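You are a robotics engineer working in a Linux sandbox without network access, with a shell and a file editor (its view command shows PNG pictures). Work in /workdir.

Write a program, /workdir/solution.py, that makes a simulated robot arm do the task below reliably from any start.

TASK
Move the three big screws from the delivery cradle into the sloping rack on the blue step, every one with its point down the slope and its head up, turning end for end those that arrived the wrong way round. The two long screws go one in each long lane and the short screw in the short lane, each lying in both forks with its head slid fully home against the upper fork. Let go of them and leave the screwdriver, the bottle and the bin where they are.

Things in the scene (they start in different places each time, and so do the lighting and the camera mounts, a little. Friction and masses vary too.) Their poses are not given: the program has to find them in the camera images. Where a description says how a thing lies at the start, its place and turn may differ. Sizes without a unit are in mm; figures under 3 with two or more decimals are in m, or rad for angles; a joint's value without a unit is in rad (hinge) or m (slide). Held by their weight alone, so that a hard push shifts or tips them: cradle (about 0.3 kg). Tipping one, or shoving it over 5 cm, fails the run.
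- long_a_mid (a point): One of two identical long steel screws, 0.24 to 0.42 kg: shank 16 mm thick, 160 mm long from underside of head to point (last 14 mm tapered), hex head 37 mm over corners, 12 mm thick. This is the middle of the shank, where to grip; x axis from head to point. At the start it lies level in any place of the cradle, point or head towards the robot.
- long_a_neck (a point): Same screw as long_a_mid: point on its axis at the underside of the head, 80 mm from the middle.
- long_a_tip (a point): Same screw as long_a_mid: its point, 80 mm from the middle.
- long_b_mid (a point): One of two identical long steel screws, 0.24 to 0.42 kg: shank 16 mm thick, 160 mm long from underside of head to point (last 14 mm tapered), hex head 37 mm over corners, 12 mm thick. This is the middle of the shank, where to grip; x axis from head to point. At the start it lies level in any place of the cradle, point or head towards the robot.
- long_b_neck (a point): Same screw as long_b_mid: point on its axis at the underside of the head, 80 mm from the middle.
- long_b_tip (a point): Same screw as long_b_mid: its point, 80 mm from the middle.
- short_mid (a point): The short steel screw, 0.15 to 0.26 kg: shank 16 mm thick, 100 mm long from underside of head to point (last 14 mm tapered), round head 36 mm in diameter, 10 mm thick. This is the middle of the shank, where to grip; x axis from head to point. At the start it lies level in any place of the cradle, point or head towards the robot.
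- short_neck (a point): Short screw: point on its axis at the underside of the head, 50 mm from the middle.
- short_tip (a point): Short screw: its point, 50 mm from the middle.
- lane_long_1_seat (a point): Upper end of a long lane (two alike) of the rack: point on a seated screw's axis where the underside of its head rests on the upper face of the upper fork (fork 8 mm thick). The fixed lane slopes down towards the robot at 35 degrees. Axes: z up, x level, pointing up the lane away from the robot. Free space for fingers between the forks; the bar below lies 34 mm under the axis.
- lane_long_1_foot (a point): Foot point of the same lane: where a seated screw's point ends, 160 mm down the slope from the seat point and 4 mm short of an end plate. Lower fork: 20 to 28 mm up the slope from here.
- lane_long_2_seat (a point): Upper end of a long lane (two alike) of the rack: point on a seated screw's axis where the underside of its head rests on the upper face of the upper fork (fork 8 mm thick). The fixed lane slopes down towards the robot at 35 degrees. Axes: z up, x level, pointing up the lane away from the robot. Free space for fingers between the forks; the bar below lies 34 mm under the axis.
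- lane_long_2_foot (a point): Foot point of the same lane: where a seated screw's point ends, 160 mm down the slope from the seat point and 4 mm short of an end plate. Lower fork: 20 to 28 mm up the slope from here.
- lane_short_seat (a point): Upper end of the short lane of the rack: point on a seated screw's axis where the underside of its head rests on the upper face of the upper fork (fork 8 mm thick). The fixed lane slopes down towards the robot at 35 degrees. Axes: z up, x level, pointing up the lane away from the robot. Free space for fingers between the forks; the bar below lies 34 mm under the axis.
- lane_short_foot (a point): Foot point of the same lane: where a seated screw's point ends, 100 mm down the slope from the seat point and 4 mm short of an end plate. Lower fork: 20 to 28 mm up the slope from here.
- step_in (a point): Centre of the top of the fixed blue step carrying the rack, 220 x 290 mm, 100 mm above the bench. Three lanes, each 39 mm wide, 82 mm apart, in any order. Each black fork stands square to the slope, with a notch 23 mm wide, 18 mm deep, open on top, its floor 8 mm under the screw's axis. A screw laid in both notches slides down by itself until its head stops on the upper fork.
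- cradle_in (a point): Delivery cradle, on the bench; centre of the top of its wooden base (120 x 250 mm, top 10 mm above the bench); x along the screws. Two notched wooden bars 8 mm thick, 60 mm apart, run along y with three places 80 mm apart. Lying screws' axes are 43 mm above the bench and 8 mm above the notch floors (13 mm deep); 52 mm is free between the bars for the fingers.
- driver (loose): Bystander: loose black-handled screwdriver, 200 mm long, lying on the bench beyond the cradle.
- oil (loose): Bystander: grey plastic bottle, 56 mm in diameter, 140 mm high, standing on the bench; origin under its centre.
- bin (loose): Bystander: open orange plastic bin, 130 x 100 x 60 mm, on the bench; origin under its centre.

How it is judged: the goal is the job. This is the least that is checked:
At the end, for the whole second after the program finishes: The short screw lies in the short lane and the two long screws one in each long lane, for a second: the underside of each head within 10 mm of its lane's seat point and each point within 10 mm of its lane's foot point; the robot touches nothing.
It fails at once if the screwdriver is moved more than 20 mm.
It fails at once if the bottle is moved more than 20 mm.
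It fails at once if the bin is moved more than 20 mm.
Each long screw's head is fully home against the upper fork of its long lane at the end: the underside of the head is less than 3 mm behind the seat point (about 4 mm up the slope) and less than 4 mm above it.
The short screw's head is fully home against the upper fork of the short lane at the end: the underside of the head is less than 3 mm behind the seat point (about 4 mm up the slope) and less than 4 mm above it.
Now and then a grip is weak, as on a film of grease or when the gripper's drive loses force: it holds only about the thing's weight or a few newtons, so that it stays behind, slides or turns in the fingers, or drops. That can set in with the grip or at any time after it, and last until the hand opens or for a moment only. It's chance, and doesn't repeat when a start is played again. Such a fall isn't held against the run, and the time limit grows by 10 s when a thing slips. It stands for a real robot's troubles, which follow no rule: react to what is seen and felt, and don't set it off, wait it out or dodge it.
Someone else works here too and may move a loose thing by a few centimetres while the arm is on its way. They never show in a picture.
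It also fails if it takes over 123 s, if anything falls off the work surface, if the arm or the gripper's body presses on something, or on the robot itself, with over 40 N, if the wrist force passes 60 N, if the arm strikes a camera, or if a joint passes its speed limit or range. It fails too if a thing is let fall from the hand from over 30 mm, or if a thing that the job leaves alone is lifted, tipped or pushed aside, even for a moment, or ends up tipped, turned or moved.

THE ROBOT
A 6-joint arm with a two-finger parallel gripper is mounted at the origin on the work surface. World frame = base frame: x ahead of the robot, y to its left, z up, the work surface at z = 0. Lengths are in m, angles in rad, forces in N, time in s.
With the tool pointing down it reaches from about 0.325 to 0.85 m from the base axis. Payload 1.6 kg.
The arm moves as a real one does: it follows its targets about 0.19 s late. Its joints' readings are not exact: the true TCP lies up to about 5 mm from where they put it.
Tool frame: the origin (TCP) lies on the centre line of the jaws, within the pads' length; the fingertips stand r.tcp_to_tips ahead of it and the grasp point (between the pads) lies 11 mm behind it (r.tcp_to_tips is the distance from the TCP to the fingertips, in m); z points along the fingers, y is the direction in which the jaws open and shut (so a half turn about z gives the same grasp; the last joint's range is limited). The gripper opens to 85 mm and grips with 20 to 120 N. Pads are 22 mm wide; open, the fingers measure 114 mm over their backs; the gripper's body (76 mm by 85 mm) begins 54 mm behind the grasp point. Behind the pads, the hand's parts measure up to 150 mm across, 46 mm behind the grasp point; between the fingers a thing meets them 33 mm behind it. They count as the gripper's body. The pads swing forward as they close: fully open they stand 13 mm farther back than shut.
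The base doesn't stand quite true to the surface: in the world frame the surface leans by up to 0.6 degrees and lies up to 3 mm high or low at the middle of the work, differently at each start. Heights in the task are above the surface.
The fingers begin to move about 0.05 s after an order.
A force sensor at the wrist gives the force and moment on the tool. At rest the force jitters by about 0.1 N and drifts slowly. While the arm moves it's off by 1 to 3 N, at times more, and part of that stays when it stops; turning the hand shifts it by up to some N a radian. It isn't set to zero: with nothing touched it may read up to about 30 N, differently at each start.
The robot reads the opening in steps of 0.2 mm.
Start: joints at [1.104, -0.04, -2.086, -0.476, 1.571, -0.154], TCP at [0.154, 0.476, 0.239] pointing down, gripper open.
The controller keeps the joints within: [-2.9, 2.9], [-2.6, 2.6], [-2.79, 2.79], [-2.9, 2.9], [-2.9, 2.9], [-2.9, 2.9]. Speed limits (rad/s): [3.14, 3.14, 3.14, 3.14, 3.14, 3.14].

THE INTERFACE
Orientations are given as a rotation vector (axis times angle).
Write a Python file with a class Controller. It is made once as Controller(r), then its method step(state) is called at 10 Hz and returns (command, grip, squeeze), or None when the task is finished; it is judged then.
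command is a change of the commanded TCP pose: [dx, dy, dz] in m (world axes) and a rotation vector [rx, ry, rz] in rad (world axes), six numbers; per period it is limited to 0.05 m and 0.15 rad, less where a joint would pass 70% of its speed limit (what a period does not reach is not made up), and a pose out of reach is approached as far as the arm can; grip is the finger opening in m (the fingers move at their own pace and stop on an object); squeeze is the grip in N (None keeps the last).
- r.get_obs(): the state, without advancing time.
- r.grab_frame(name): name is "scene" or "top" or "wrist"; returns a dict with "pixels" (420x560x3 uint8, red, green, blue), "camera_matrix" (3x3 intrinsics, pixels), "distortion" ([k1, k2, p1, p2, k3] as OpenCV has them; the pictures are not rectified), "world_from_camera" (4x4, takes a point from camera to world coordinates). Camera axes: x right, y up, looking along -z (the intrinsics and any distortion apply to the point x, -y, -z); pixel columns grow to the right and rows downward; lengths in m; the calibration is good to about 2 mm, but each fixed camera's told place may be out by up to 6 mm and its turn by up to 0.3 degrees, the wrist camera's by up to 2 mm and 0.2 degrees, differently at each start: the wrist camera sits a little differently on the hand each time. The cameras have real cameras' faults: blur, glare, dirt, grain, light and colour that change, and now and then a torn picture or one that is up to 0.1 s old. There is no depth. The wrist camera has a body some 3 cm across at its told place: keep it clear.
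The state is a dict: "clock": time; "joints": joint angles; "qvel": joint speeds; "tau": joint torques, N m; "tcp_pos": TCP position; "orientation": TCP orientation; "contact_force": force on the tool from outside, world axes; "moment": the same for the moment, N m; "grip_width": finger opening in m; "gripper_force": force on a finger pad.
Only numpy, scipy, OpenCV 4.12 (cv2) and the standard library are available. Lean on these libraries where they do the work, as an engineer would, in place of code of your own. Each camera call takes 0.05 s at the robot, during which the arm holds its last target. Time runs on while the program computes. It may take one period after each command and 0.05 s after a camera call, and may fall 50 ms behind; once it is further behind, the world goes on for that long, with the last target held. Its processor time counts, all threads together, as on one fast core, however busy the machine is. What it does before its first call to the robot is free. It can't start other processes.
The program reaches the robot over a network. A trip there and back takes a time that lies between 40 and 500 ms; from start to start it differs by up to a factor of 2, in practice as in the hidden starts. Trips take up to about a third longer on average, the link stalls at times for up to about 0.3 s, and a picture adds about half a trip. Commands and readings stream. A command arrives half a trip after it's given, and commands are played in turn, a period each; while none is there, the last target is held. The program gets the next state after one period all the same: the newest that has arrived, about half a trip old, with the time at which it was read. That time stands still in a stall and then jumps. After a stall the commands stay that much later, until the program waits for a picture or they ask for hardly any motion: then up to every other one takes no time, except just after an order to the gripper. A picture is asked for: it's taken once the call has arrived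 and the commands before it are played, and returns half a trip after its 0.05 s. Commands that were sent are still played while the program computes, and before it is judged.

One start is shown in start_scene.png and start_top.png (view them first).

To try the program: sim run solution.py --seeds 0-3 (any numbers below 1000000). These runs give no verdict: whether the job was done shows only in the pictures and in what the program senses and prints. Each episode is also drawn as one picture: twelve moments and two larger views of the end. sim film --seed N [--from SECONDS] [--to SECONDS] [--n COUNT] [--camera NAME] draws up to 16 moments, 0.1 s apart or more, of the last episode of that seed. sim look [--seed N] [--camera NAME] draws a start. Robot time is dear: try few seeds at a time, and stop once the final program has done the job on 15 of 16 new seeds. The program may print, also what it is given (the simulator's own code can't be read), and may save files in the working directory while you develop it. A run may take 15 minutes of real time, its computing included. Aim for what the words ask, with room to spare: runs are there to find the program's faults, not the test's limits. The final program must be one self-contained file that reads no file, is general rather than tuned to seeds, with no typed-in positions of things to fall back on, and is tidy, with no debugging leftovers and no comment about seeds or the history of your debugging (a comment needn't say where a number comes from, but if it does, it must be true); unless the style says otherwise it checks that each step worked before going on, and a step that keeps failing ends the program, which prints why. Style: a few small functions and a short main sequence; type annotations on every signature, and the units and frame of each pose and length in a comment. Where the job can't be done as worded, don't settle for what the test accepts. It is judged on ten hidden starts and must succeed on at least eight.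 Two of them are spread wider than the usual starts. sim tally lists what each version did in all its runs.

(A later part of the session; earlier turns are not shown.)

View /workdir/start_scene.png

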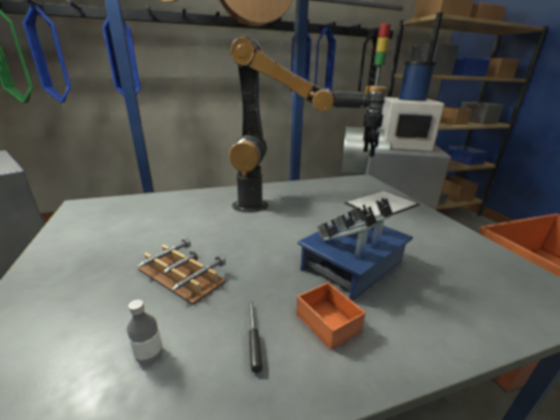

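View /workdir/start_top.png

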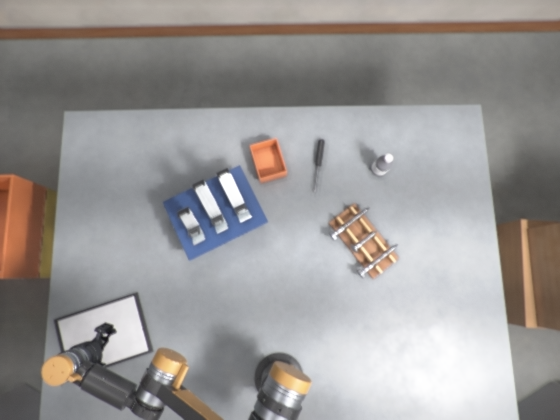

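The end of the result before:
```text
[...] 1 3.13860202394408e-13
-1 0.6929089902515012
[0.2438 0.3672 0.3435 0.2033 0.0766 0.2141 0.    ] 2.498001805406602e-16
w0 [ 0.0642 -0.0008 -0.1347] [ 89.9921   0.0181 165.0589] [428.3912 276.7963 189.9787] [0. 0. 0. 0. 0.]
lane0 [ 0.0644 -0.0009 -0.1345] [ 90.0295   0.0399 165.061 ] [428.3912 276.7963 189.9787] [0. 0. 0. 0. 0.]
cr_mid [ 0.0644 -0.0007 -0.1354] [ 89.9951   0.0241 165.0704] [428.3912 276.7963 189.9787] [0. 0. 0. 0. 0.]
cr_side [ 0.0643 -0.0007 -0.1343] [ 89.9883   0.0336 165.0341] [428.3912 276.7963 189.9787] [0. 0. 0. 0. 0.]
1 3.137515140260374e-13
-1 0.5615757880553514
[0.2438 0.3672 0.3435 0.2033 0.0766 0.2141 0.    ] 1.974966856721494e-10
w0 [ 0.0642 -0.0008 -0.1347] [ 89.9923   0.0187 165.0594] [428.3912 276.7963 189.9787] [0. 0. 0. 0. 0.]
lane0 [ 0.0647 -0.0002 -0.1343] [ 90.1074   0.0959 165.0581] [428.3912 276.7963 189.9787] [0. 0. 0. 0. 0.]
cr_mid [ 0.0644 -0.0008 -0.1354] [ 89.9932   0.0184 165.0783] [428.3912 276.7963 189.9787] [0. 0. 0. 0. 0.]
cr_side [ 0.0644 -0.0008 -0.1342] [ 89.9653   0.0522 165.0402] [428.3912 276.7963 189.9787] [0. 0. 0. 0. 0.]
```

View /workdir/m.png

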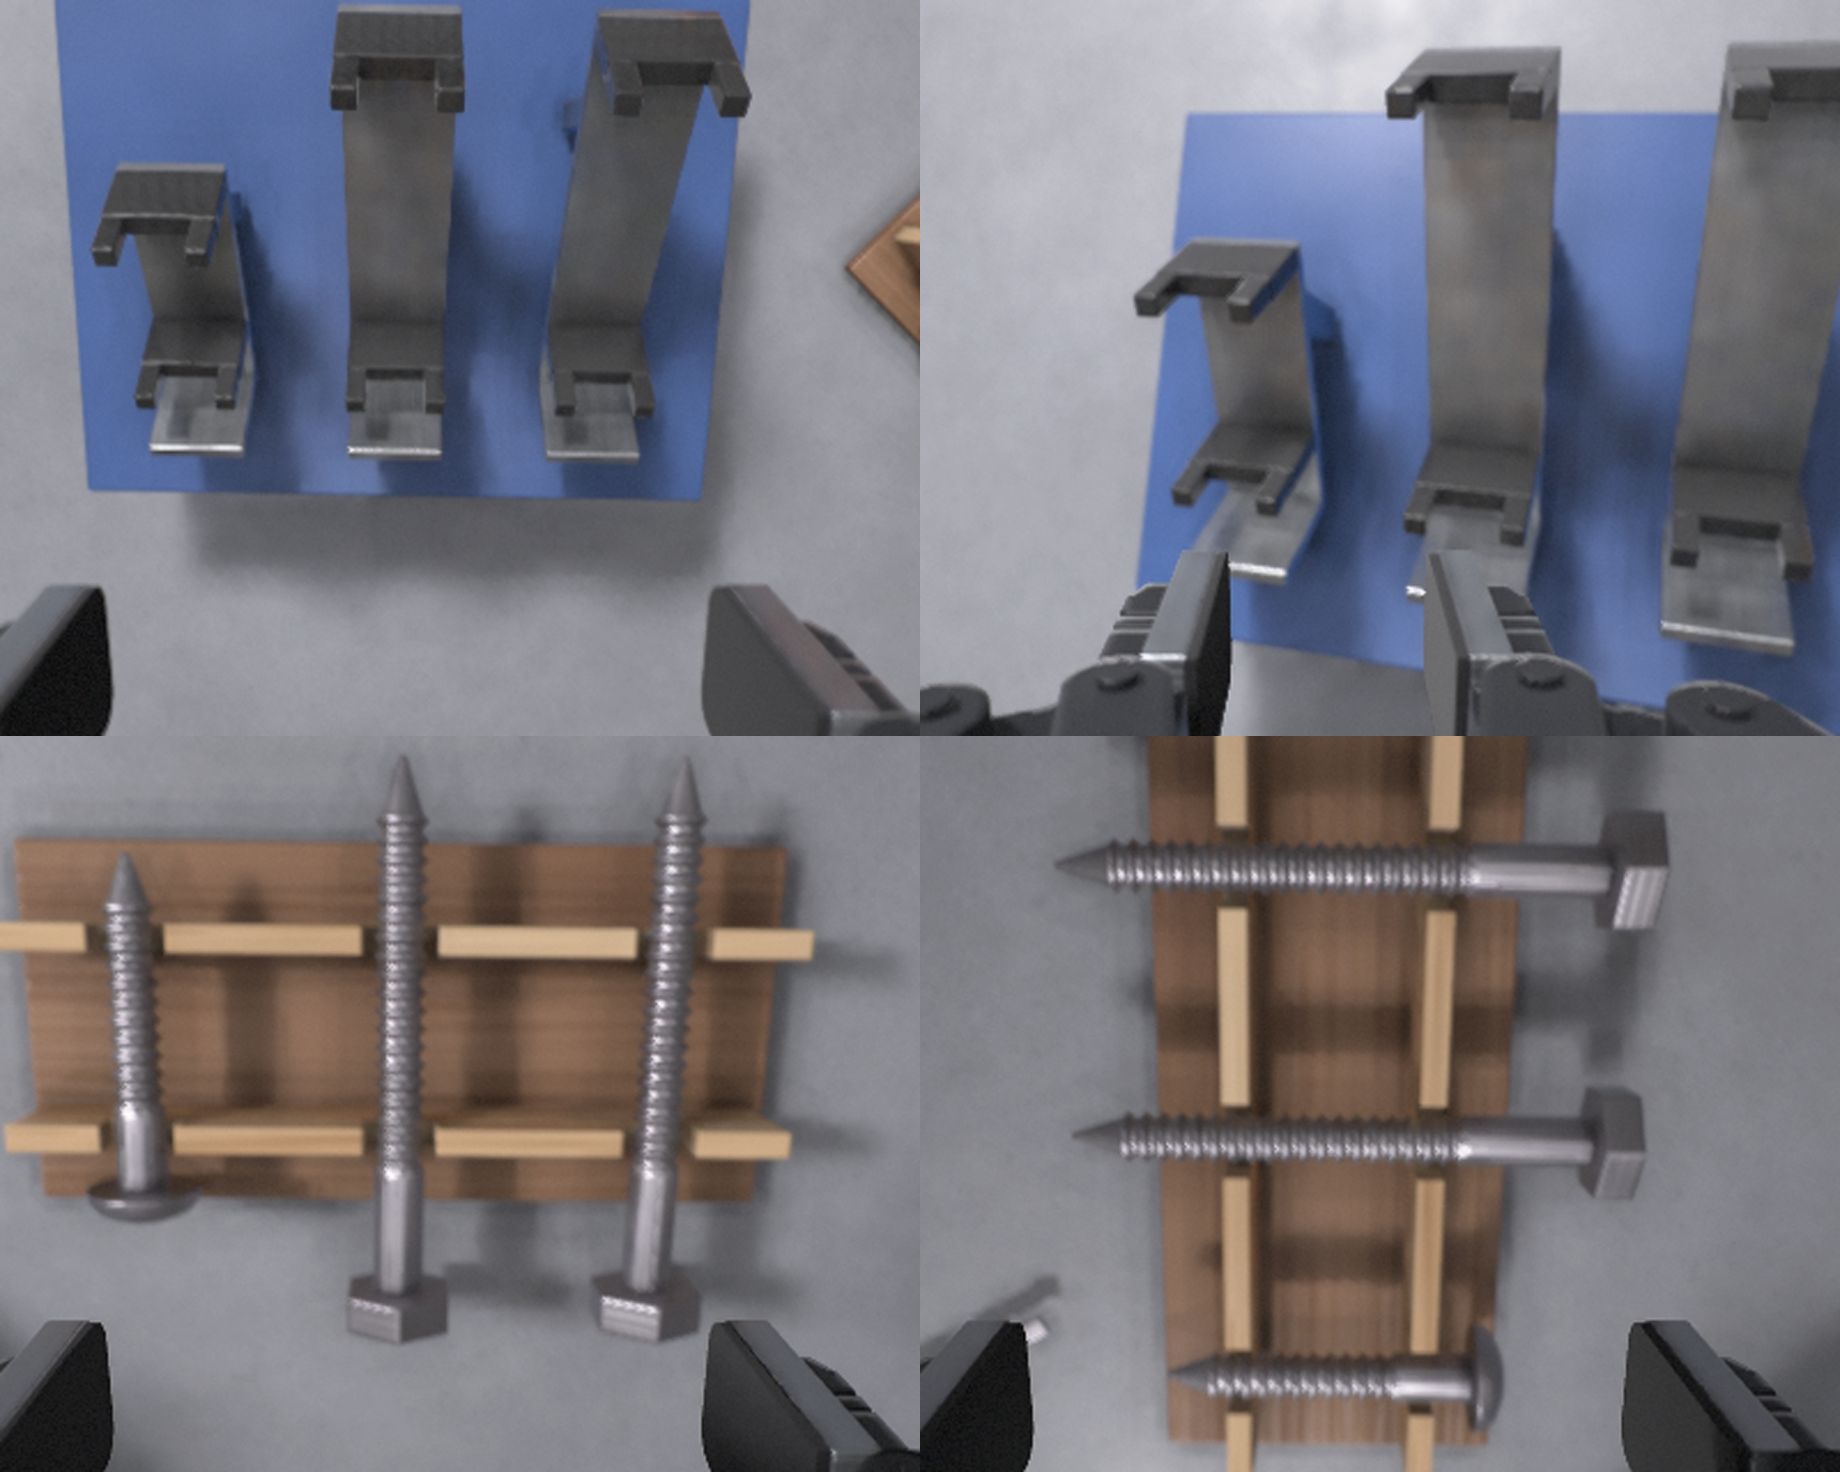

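```bash
cd /workdir; cat > geo.py <<'E'
import numpy as np,pickle,glob,cv2,time,itertools
from scipy.spatial.transform import Rotation as Ro
from scipy.optimize import least_squares
np.set_printoptions(precision=4,suppress=True,linewidth=160)
def pose(p=(0,0,0),yaw=0,pitch=0,roll=0):
    T=np.eye(4);T[:3,:3]=Ro.from_euler('ZYX',[yaw,-pitch,roll]).as_matrix();T[:3,3]=p;return T
def ap(T,P): return P@T[:3,:3].T+T[:3,3]
def rack(short,fx=-.065,fz=.14,t=4,h=10,tb=6,dy=82):
    B=[(pose(),np.array([-.11,-.145,.092]),np.array([.11,.145,.1]))]
    for i in range(3):
        L=100 if i==short else 160
        T=pose((fx,(i-1)*dy/1e3,fz),0,np.radians(35))
        b=[(-4-t,L,-19.5,19.5,-34-tb,-34),(-4-t,-4,-19.5,19.5,-34,h)]
        for s in (20,L-8): b+=[(s,s+8,-11.5,11.5,-34,-8),(s,s+8,-19.5,-11.5,-34,10),(s,s+8,11.5,19.5,-34,10)]
        B+=[(T,np.array(x[::2])/1e3,np.array(x[1::2])/1e3) for x in b]
    return B
def edges(B,n=None):
    P=[];D=[];N=[];k=0
    for T,lo,hi in B:
        for a in range(3):
            b,c=(a+1)%3,(a+2)%3
            m=n[k] if n else max(1,int((hi[a]-lo[a])/.007));N.append(m);k+=1
            for u,v in itertools.product((lo[b],hi[b]),(lo[c],hi[c])):
                p=np.zeros((m,3));p[:,a]=lo[a]+(hi[a]-lo[a])*(np.arange(m)+.5)/m;p[:,b]=u;p[:,c]=v
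                P.append(ap(T,p));D.append(np.tile(T[:3,a],(m,1)))
    return np.vstack(P),np.vstack(D),N
def hidden(P,eye,B,sh=.0004):
    H=np.zeros(len(P),bool)
    for T,lo,hi in B:
        I=np.linalg.inv(T);o=ap(I,eye);d=ap(I,P)-o+1e-12
        a=(lo+sh-o)/d;b=(hi-sh-o)/d
        t0=np.minimum(a,b).max(1);t1=np.maximum(a,b).min(1);H|=(t0<t1)&(t0<1)&(t1>0)
    return H
def proj(f,P):
    c=ap(np.linalg.inv(f['world_from_camera']),P);K=f['camera_matrix']
    return np.c_[K[0,2]+K[0,0]*c[:,0]/-c[:,2],K[1,2]+K[1,1]*c[:,1]/c[:,2]]
def peaks(f,P,D,R):
    I=cv2.GaussianBlur(np.sqrt(f['pixels'].astype(np.float32)),(0,0),.8)
    u=proj(f,P);t=proj(f,P+1e-3*D)-u;n=np.c_[-t[:,1],t[:,0]]/np.linalg.norm(t,axis=1)[:,None]
    o=np.arange(-R-1,R+1.1,.5);g=np.float32(u[:,None]+o[None,:,None]*n[:,None])
    S=cv2.remap(I,g,None,cv2.INTER_LINEAR,borderMode=cv2.BORDER_REPLICATE)
    G=np.linalg.norm(S[:,2:]-S[:,:-2],axis=2);o=o[1:-1]
    pk=(G[:,1:-1]>G[:,2:])&(G[:,1:-1]>=G[:,:-2]);W=pk*G[:,1:-1]*np.exp(-(o[1:-1]/R)**2);k=W.argmax(1)+1;i=np.arange(len(P))
    a,b,c=G[i,k-1],G[i,k],G[i,k+1];off=o[k]+.25*np.clip((a-c)/(a-2*b+c-1e-6),-1,1)
    w=np.minimum(W.max(1)/.4,1)*(u[:,1]<(250 if f['st']['grip_width']>.05 else 235))*(u[:,1]>2)*(u[:,0]>2)*(u[:,0]<557)
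    return u+off[:,None]*n,n,w
if __name__=='__main__':
  out=[]
  for p,short,x0 in zip(sorted(glob.glob('d/p*.pkl')),(2,1,2),([.4709,.1331,0,.344],[.5575,.2123,0,-.101],[.6396,.1209,0,-.184])):
    fr,_=pickle.load(open(p,'rb'));F=fr[3:9]
    x=np.r_[x0,-.07,.145,4,10,6,82,np.zeros(18)]
    N=edges(rack(short))[2]
    def model(x):
        T=pose(x[:3],x[3]);B=[(T@a,l,h) for a,l,h in rack(short,*x[4:10])];return edges(B,N)[:2]+(B,)
    for R in (12,12,8,8,6,4,3,2,2):
        P,D,B=model(x);M=[]
        for j,f in enumerate(F):
            v=~hidden(P,f['world_from_camera'][:3,3],B);M.append((v,)+peaks(f,P[v]+x[10+3*j:13+3*j],D[v],R))
        def res(x):
            P=model(x)[0]
            return np.concatenate([((proj(f,P[v]+x[10+3*j:13+3*j])-q)*n).sum(1)*w for j,(f,(v,q,n,w)) in enumerate(zip(F,M))]+[x[10:]*500,(x[6:10]-[4,10,6,82])*(1 if R>6 else .02)])
        x=least_squares(res,x,loss='cauchy',f_scale=R/4,x_scale='jac',max_nfev=6).x
    print(x[:10]);print(x[10:].reshape(-1,3)*1e3)
    P,D,B=model(x);row=[]
    for j in (0,5):
        f=F[j];im=cv2.resize(f['pixels'][...,::-1],None,fx=2,fy=2)
        for u in proj(f,P[M[j][0]]+x[10+3*j:13+3*j]): cv2.circle(im,tuple(np.int32(u*2+1)),1,(0,0,255),-1)
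        row.append(im[:600,200:])
    out.append(np.hstack(row))
  cv2.imwrite('m.png',np.vstack(out))
E
time python3 geo.py; for s in $(seq 10 33); do sim look --seed $s --camera top >/dev/null; done; ls pics; python3 -c "
import cv2,numpy as np,glob,re
fs=sorted(glob.glob('pics/look_*.png'),key=lambda s:int(re.findall(r'\d+',s)[0]))[-24:]
im=[cv2.resize(cv2.imread(f)[90:340,120:460],None,fx=1.35,fy=1.35) for f in fs]
cv2.imwrite('m1.png',np.vstack([np.hstack(im[k:k+4]) for k in range(0,24,4)]))"
```

View /workdir/m.png

View /workdir/m1.png

```text
[ 0.4665  0.1391 -0.0103  0.3283 -0.0648  0.1466  0.2816 11.0906  0.0994 82.1697]
[[-0.3967 -1.0516  0.8719]
 [ 0.501   0.3107 -0.8437]
 [-0.2023 -0.9601 -0.4165]
 [ 0.2842  0.4857 -0.0272]
 [ 0.4054  1.3989  1.6243]
 [-0.7219 -0.154  -0.0672]]
[ 0.5592  0.2097 -0.0078 -0.0999 -0.0621  0.1456  0.849  61.937   0.1552 82.4125]
[[-1.0672 -0.4099  0.4517]
 [ 0.1611 -0.3308 -0.6011]
 [-0.0108 -0.4951 -0.2392]
 [ 0.3751  0.2098 -0.0173]
 [ 0.9746  1.0874  0.2107]
 [-1.3723  0.4043  0.1095]]
[ 0.6298  0.1228  0.7792 -0.2016 -0.0637  0.1483  0.5474  8.2266  0.2347 81.7091]
[[  -0.7064   -0.2005 -785.8937]
 [  -0.5032    0.4023 -787.8776]
 [   5.3958   -0.452  -783.9219]
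 [   6.2257   -0.2625 -783.8235]
 [   6.6989   -0.2527 -783.0949]
 [  -1.2501    0.9019 -787.7246]]
film_1_1.png
film_4_1.png
film_4_2.png
film_4_3.png
look_1.png
look_10.png
look_11.png
look_12.png
look_13.png
look_14.png
look_15.png
look_16.png
look_17.png
look_18.png
look_19.png
look_2.png
look_20.png
look_21.png
look_22.png
look_23.png
look_24.png
look_25.png
look_26.png
look_27.png
look_28.png
look_29.png
look_3.png
look_30.png
look_31.png
look_4.png
look_5.png
look_6.png
look_7.png
look_8.png
look_9.png

real	0m15.456s
user	0m45.689s
sys	0m0.246s
```

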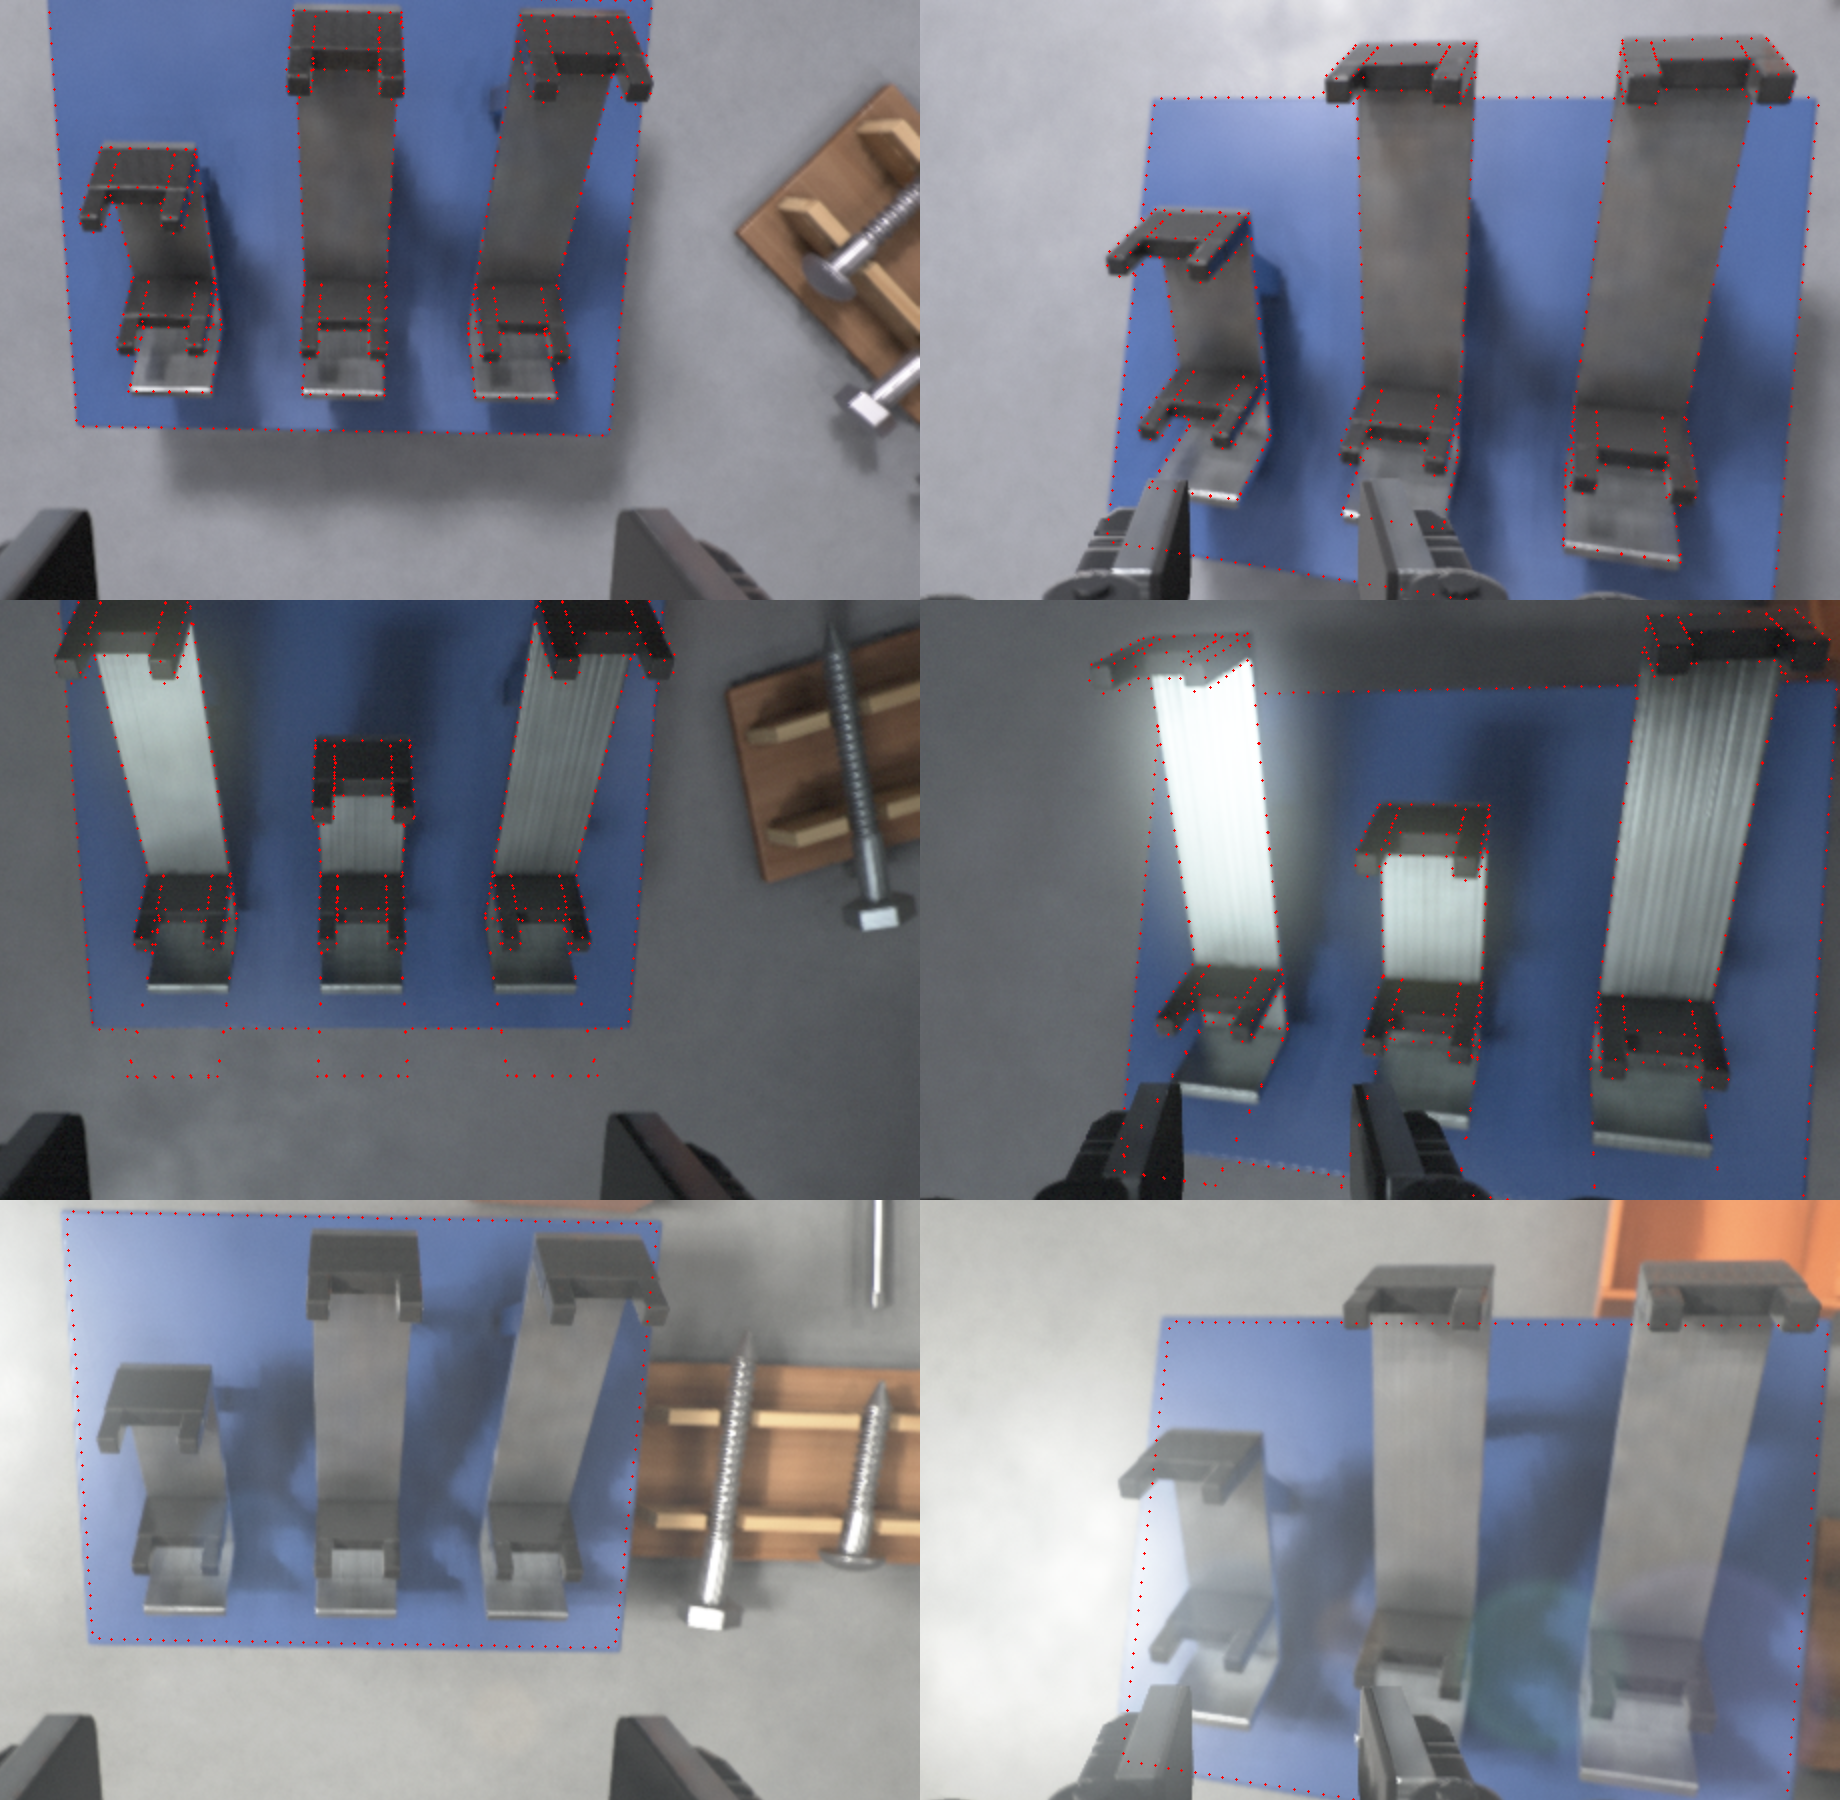

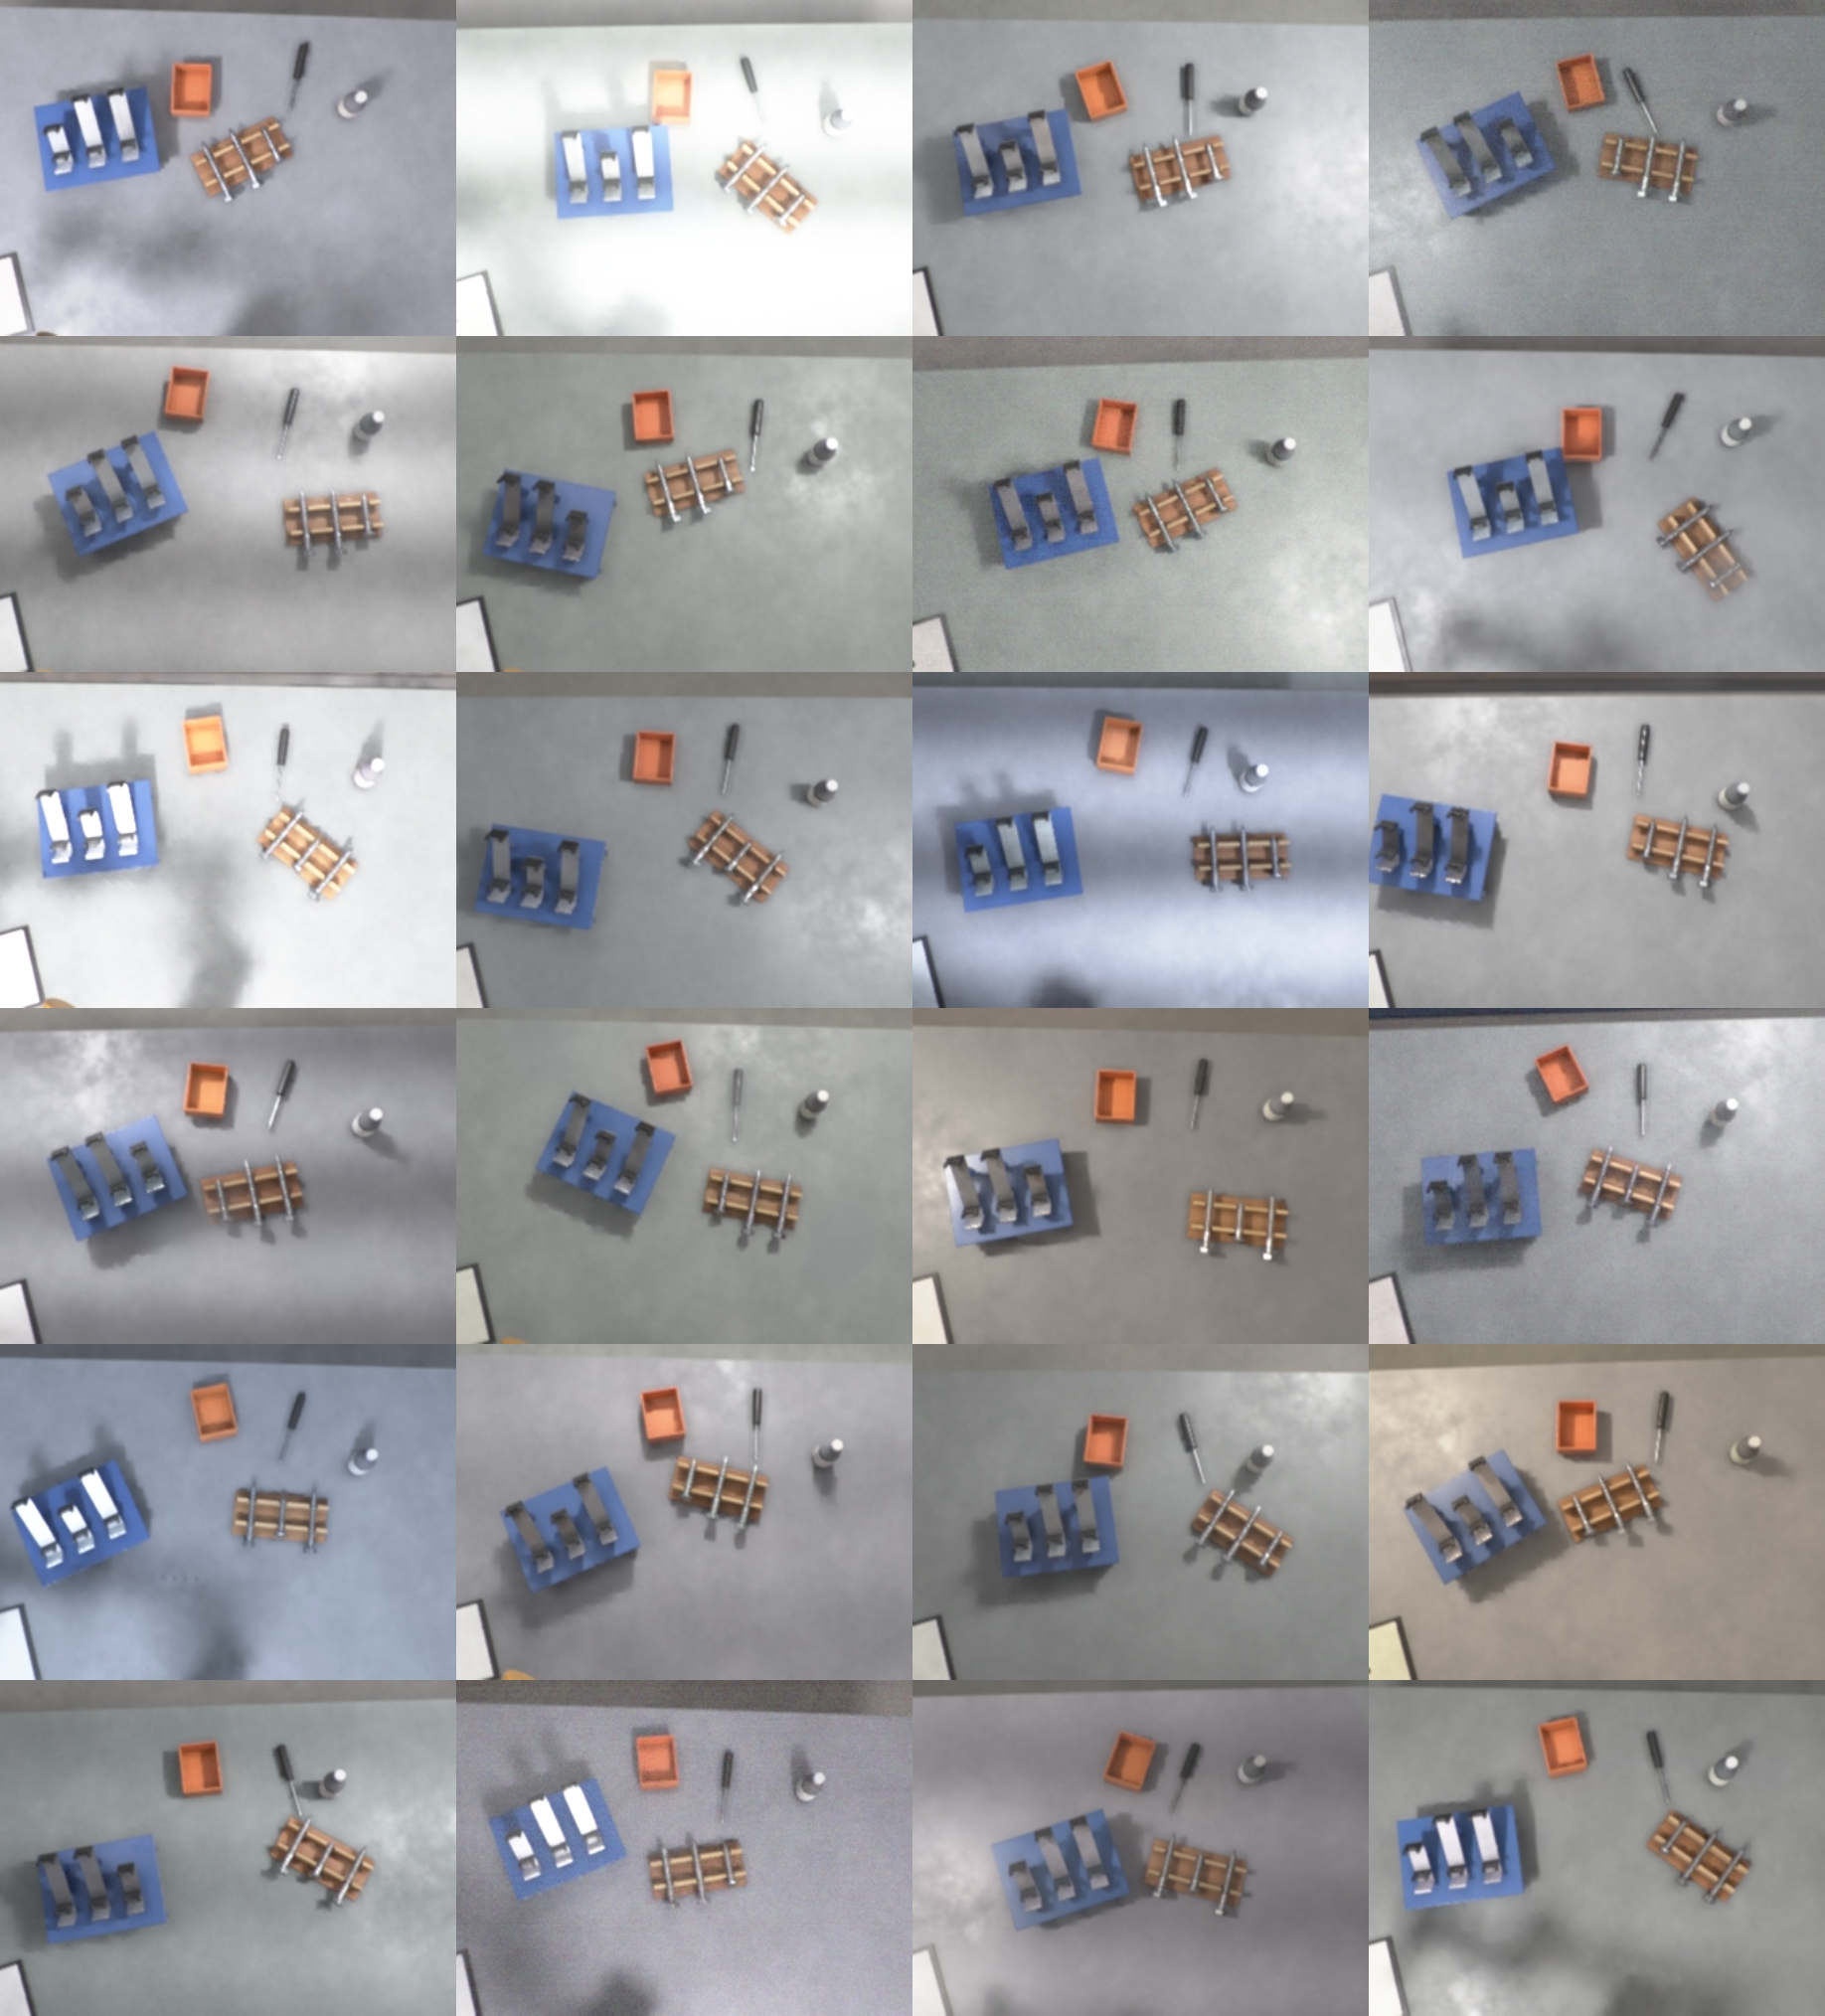

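```bash
cd /workdir; export OMP_NUM_THREADS=1 OPENBLAS_NUM_THREADS=1; cat > g2.py <<'E'
from geo import *
out=[]
for p,short,x0 in zip(sorted(glob.glob('d/p*.pkl')),(2,1,2),([.4665,.1391,-.005,.328],[.5592,.2097,-.005,-.1],[.630,.1228,-.005,-.2])):
  fr,_=pickle.load(open(p,'rb'));F=fr[3:9]
  for mode in ('step','lanes'):
    x=np.r_[x0,-.0645,.142,4,10,5,82,220,290,35,np.zeros(18)];xi=x.copy()
    def boxes(x):
        B=rack(short,*x[4:10]); B[0]=(pose(),np.array([-x[10]/2e3,-x[11]/2e3,.099]),np.array([x[10]/2e3,x[11]/2e3,.1]))
        return B
    N=edges(boxes(x))[2]; ns=sum(N[:3])*4
    def model(x):
        T=pose(x[:3],x[3]);B=[(T@a,l,h) for a,l,h in boxes(x)];return edges(B,N)[:2]+(B,)
    for R in (8,8,6,6,4,4,3,3,2,2):
        P,D,B=model(x);M=[]
        for j,f in enumerate(F):
            v=~hidden(P,f['world_from_camera'][:3,3],B,.0002)
            if mode=='step': v[ns:]=False
            else: v[:ns]=False
            M.append((v,)+peaks(f,P[v]+x[13+3*j:16+3*j],D[v],R))
        def res(x):
            P=model(x)[0]
            return np.concatenate([((proj(f,P[v]+x[13+3*j:16+3*j])-q)*n).sum(1)*w for j,(f,(v,q,n,w)) in enumerate(zip(F,M))]+[x[13:]*(1000 if R>3 else 300)]*10+[(x[4:6]-xi[4:6])*1e5]+[(x[6:13]-xi[6:13])*(1 if R>4 else .1)]*3)
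        x=least_squares(res,x,loss='soft_l1',f_scale=R/8,x_scale='jac',max_nfev=8).x
    print(mode,x[:13]);print(x[13:]*1e3)
  P,D,B=model(x);row=[]
  for j in (0,5):
        f=F[j];im=cv2.resize(f['pixels'][...,::-1],None,fx=2,fy=2)
        for u in proj(f,P[M[j][0]]+x[13+3*j:16+3*j]): cv2.circle(im,tuple(np.int32(u*2+1)),1,(0,0,255),-1)
        row.append(im[:600,200:])
  out.append(np.hstack(row))
cv2.imwrite('m.png',np.vstack(out))
E
time python3 g2.py
```

View /workdir/m.png

```text
step [  0.4657   0.1399  -0.0066   0.3282  -0.0645   0.142    4.      10.       5.      82.     217.4906 288.1144  35.    ]
[ 0.3448 -1.7389  0.8432  0.2326  0.2683 -0.9273 -0.7792 -0.1101 -0.4429 -0.1261  0.6224 -0.1659  0.4604  0.9756  1.8647 -0.2641 -0.6805 -0.1842]
lanes [  0.4659   0.1389  -0.005    0.328   -0.0645   0.142    0.21    10.978    0.2465  81.9926 220.     290.      35.    ]
[-0.1134 -0.9251  0.3208  0.147   0.1838 -0.4937 -0.3444 -0.6937 -0.4034  0.2896  0.5244 -0.14    0.4783  1.2398  1.4556 -0.4597 -0.1658 -0.0974]
step [  0.5587   0.2098  -0.006   -0.1011  -0.0645   0.142    4.      10.       5.      82.     219.0328 288.7486  35.    ]
[-0.0316 -0.8932  1.0335 -0.0568 -0.3199 -0.3136 -0.14    0.0849  0.0598  0.3244  0.2661 -0.4971  0.8121  0.4938  0.1593 -1.0704  0.1475 -0.1466]
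lanes [  0.5613   0.2095  -0.004   -0.0993  -0.0645   0.142    0.2618   9.6156   0.2305  82.3222 220.     290.      35.    ]
[-1.0803 -0.3942  0.5241  0.0465 -0.3267 -0.5947  0.1662 -0.4908 -0.224   0.5173  0.1307  0.0814  1.254   1.1058 -0.1081 -1.1928  0.3078  0.3008]
step [  0.6295   0.1244  -0.0059  -0.2013  -0.0645   0.142    4.      10.       5.      82.     219.1169 288.5762  35.    ]
[-0.1584 -1.6315  1.8661  0.0006 -0.3167 -0.4984 -0.2164  0.1398 -0.6307  0.5598  0.4709 -0.4226  0.8844  0.5708  0.7654 -1.3339  0.0194 -0.0171]
lanes [  0.6303   0.1233  -0.0029  -0.203   -0.0645   0.142    0.4289   8.725    0.0967  81.8484 220.     290.      35.    ]
[-0.5536 -0.8841  0.7629  0.2034 -0.4198 -0.4129 -0.3322 -0.0145 -0.5701  0.4532  0.3319 -0.276   1.063   0.5095  0.5578 -0.5906  0.2653  0.0766]

real	0m38.070s
user	0m37.372s
sys	0m0.468s
```

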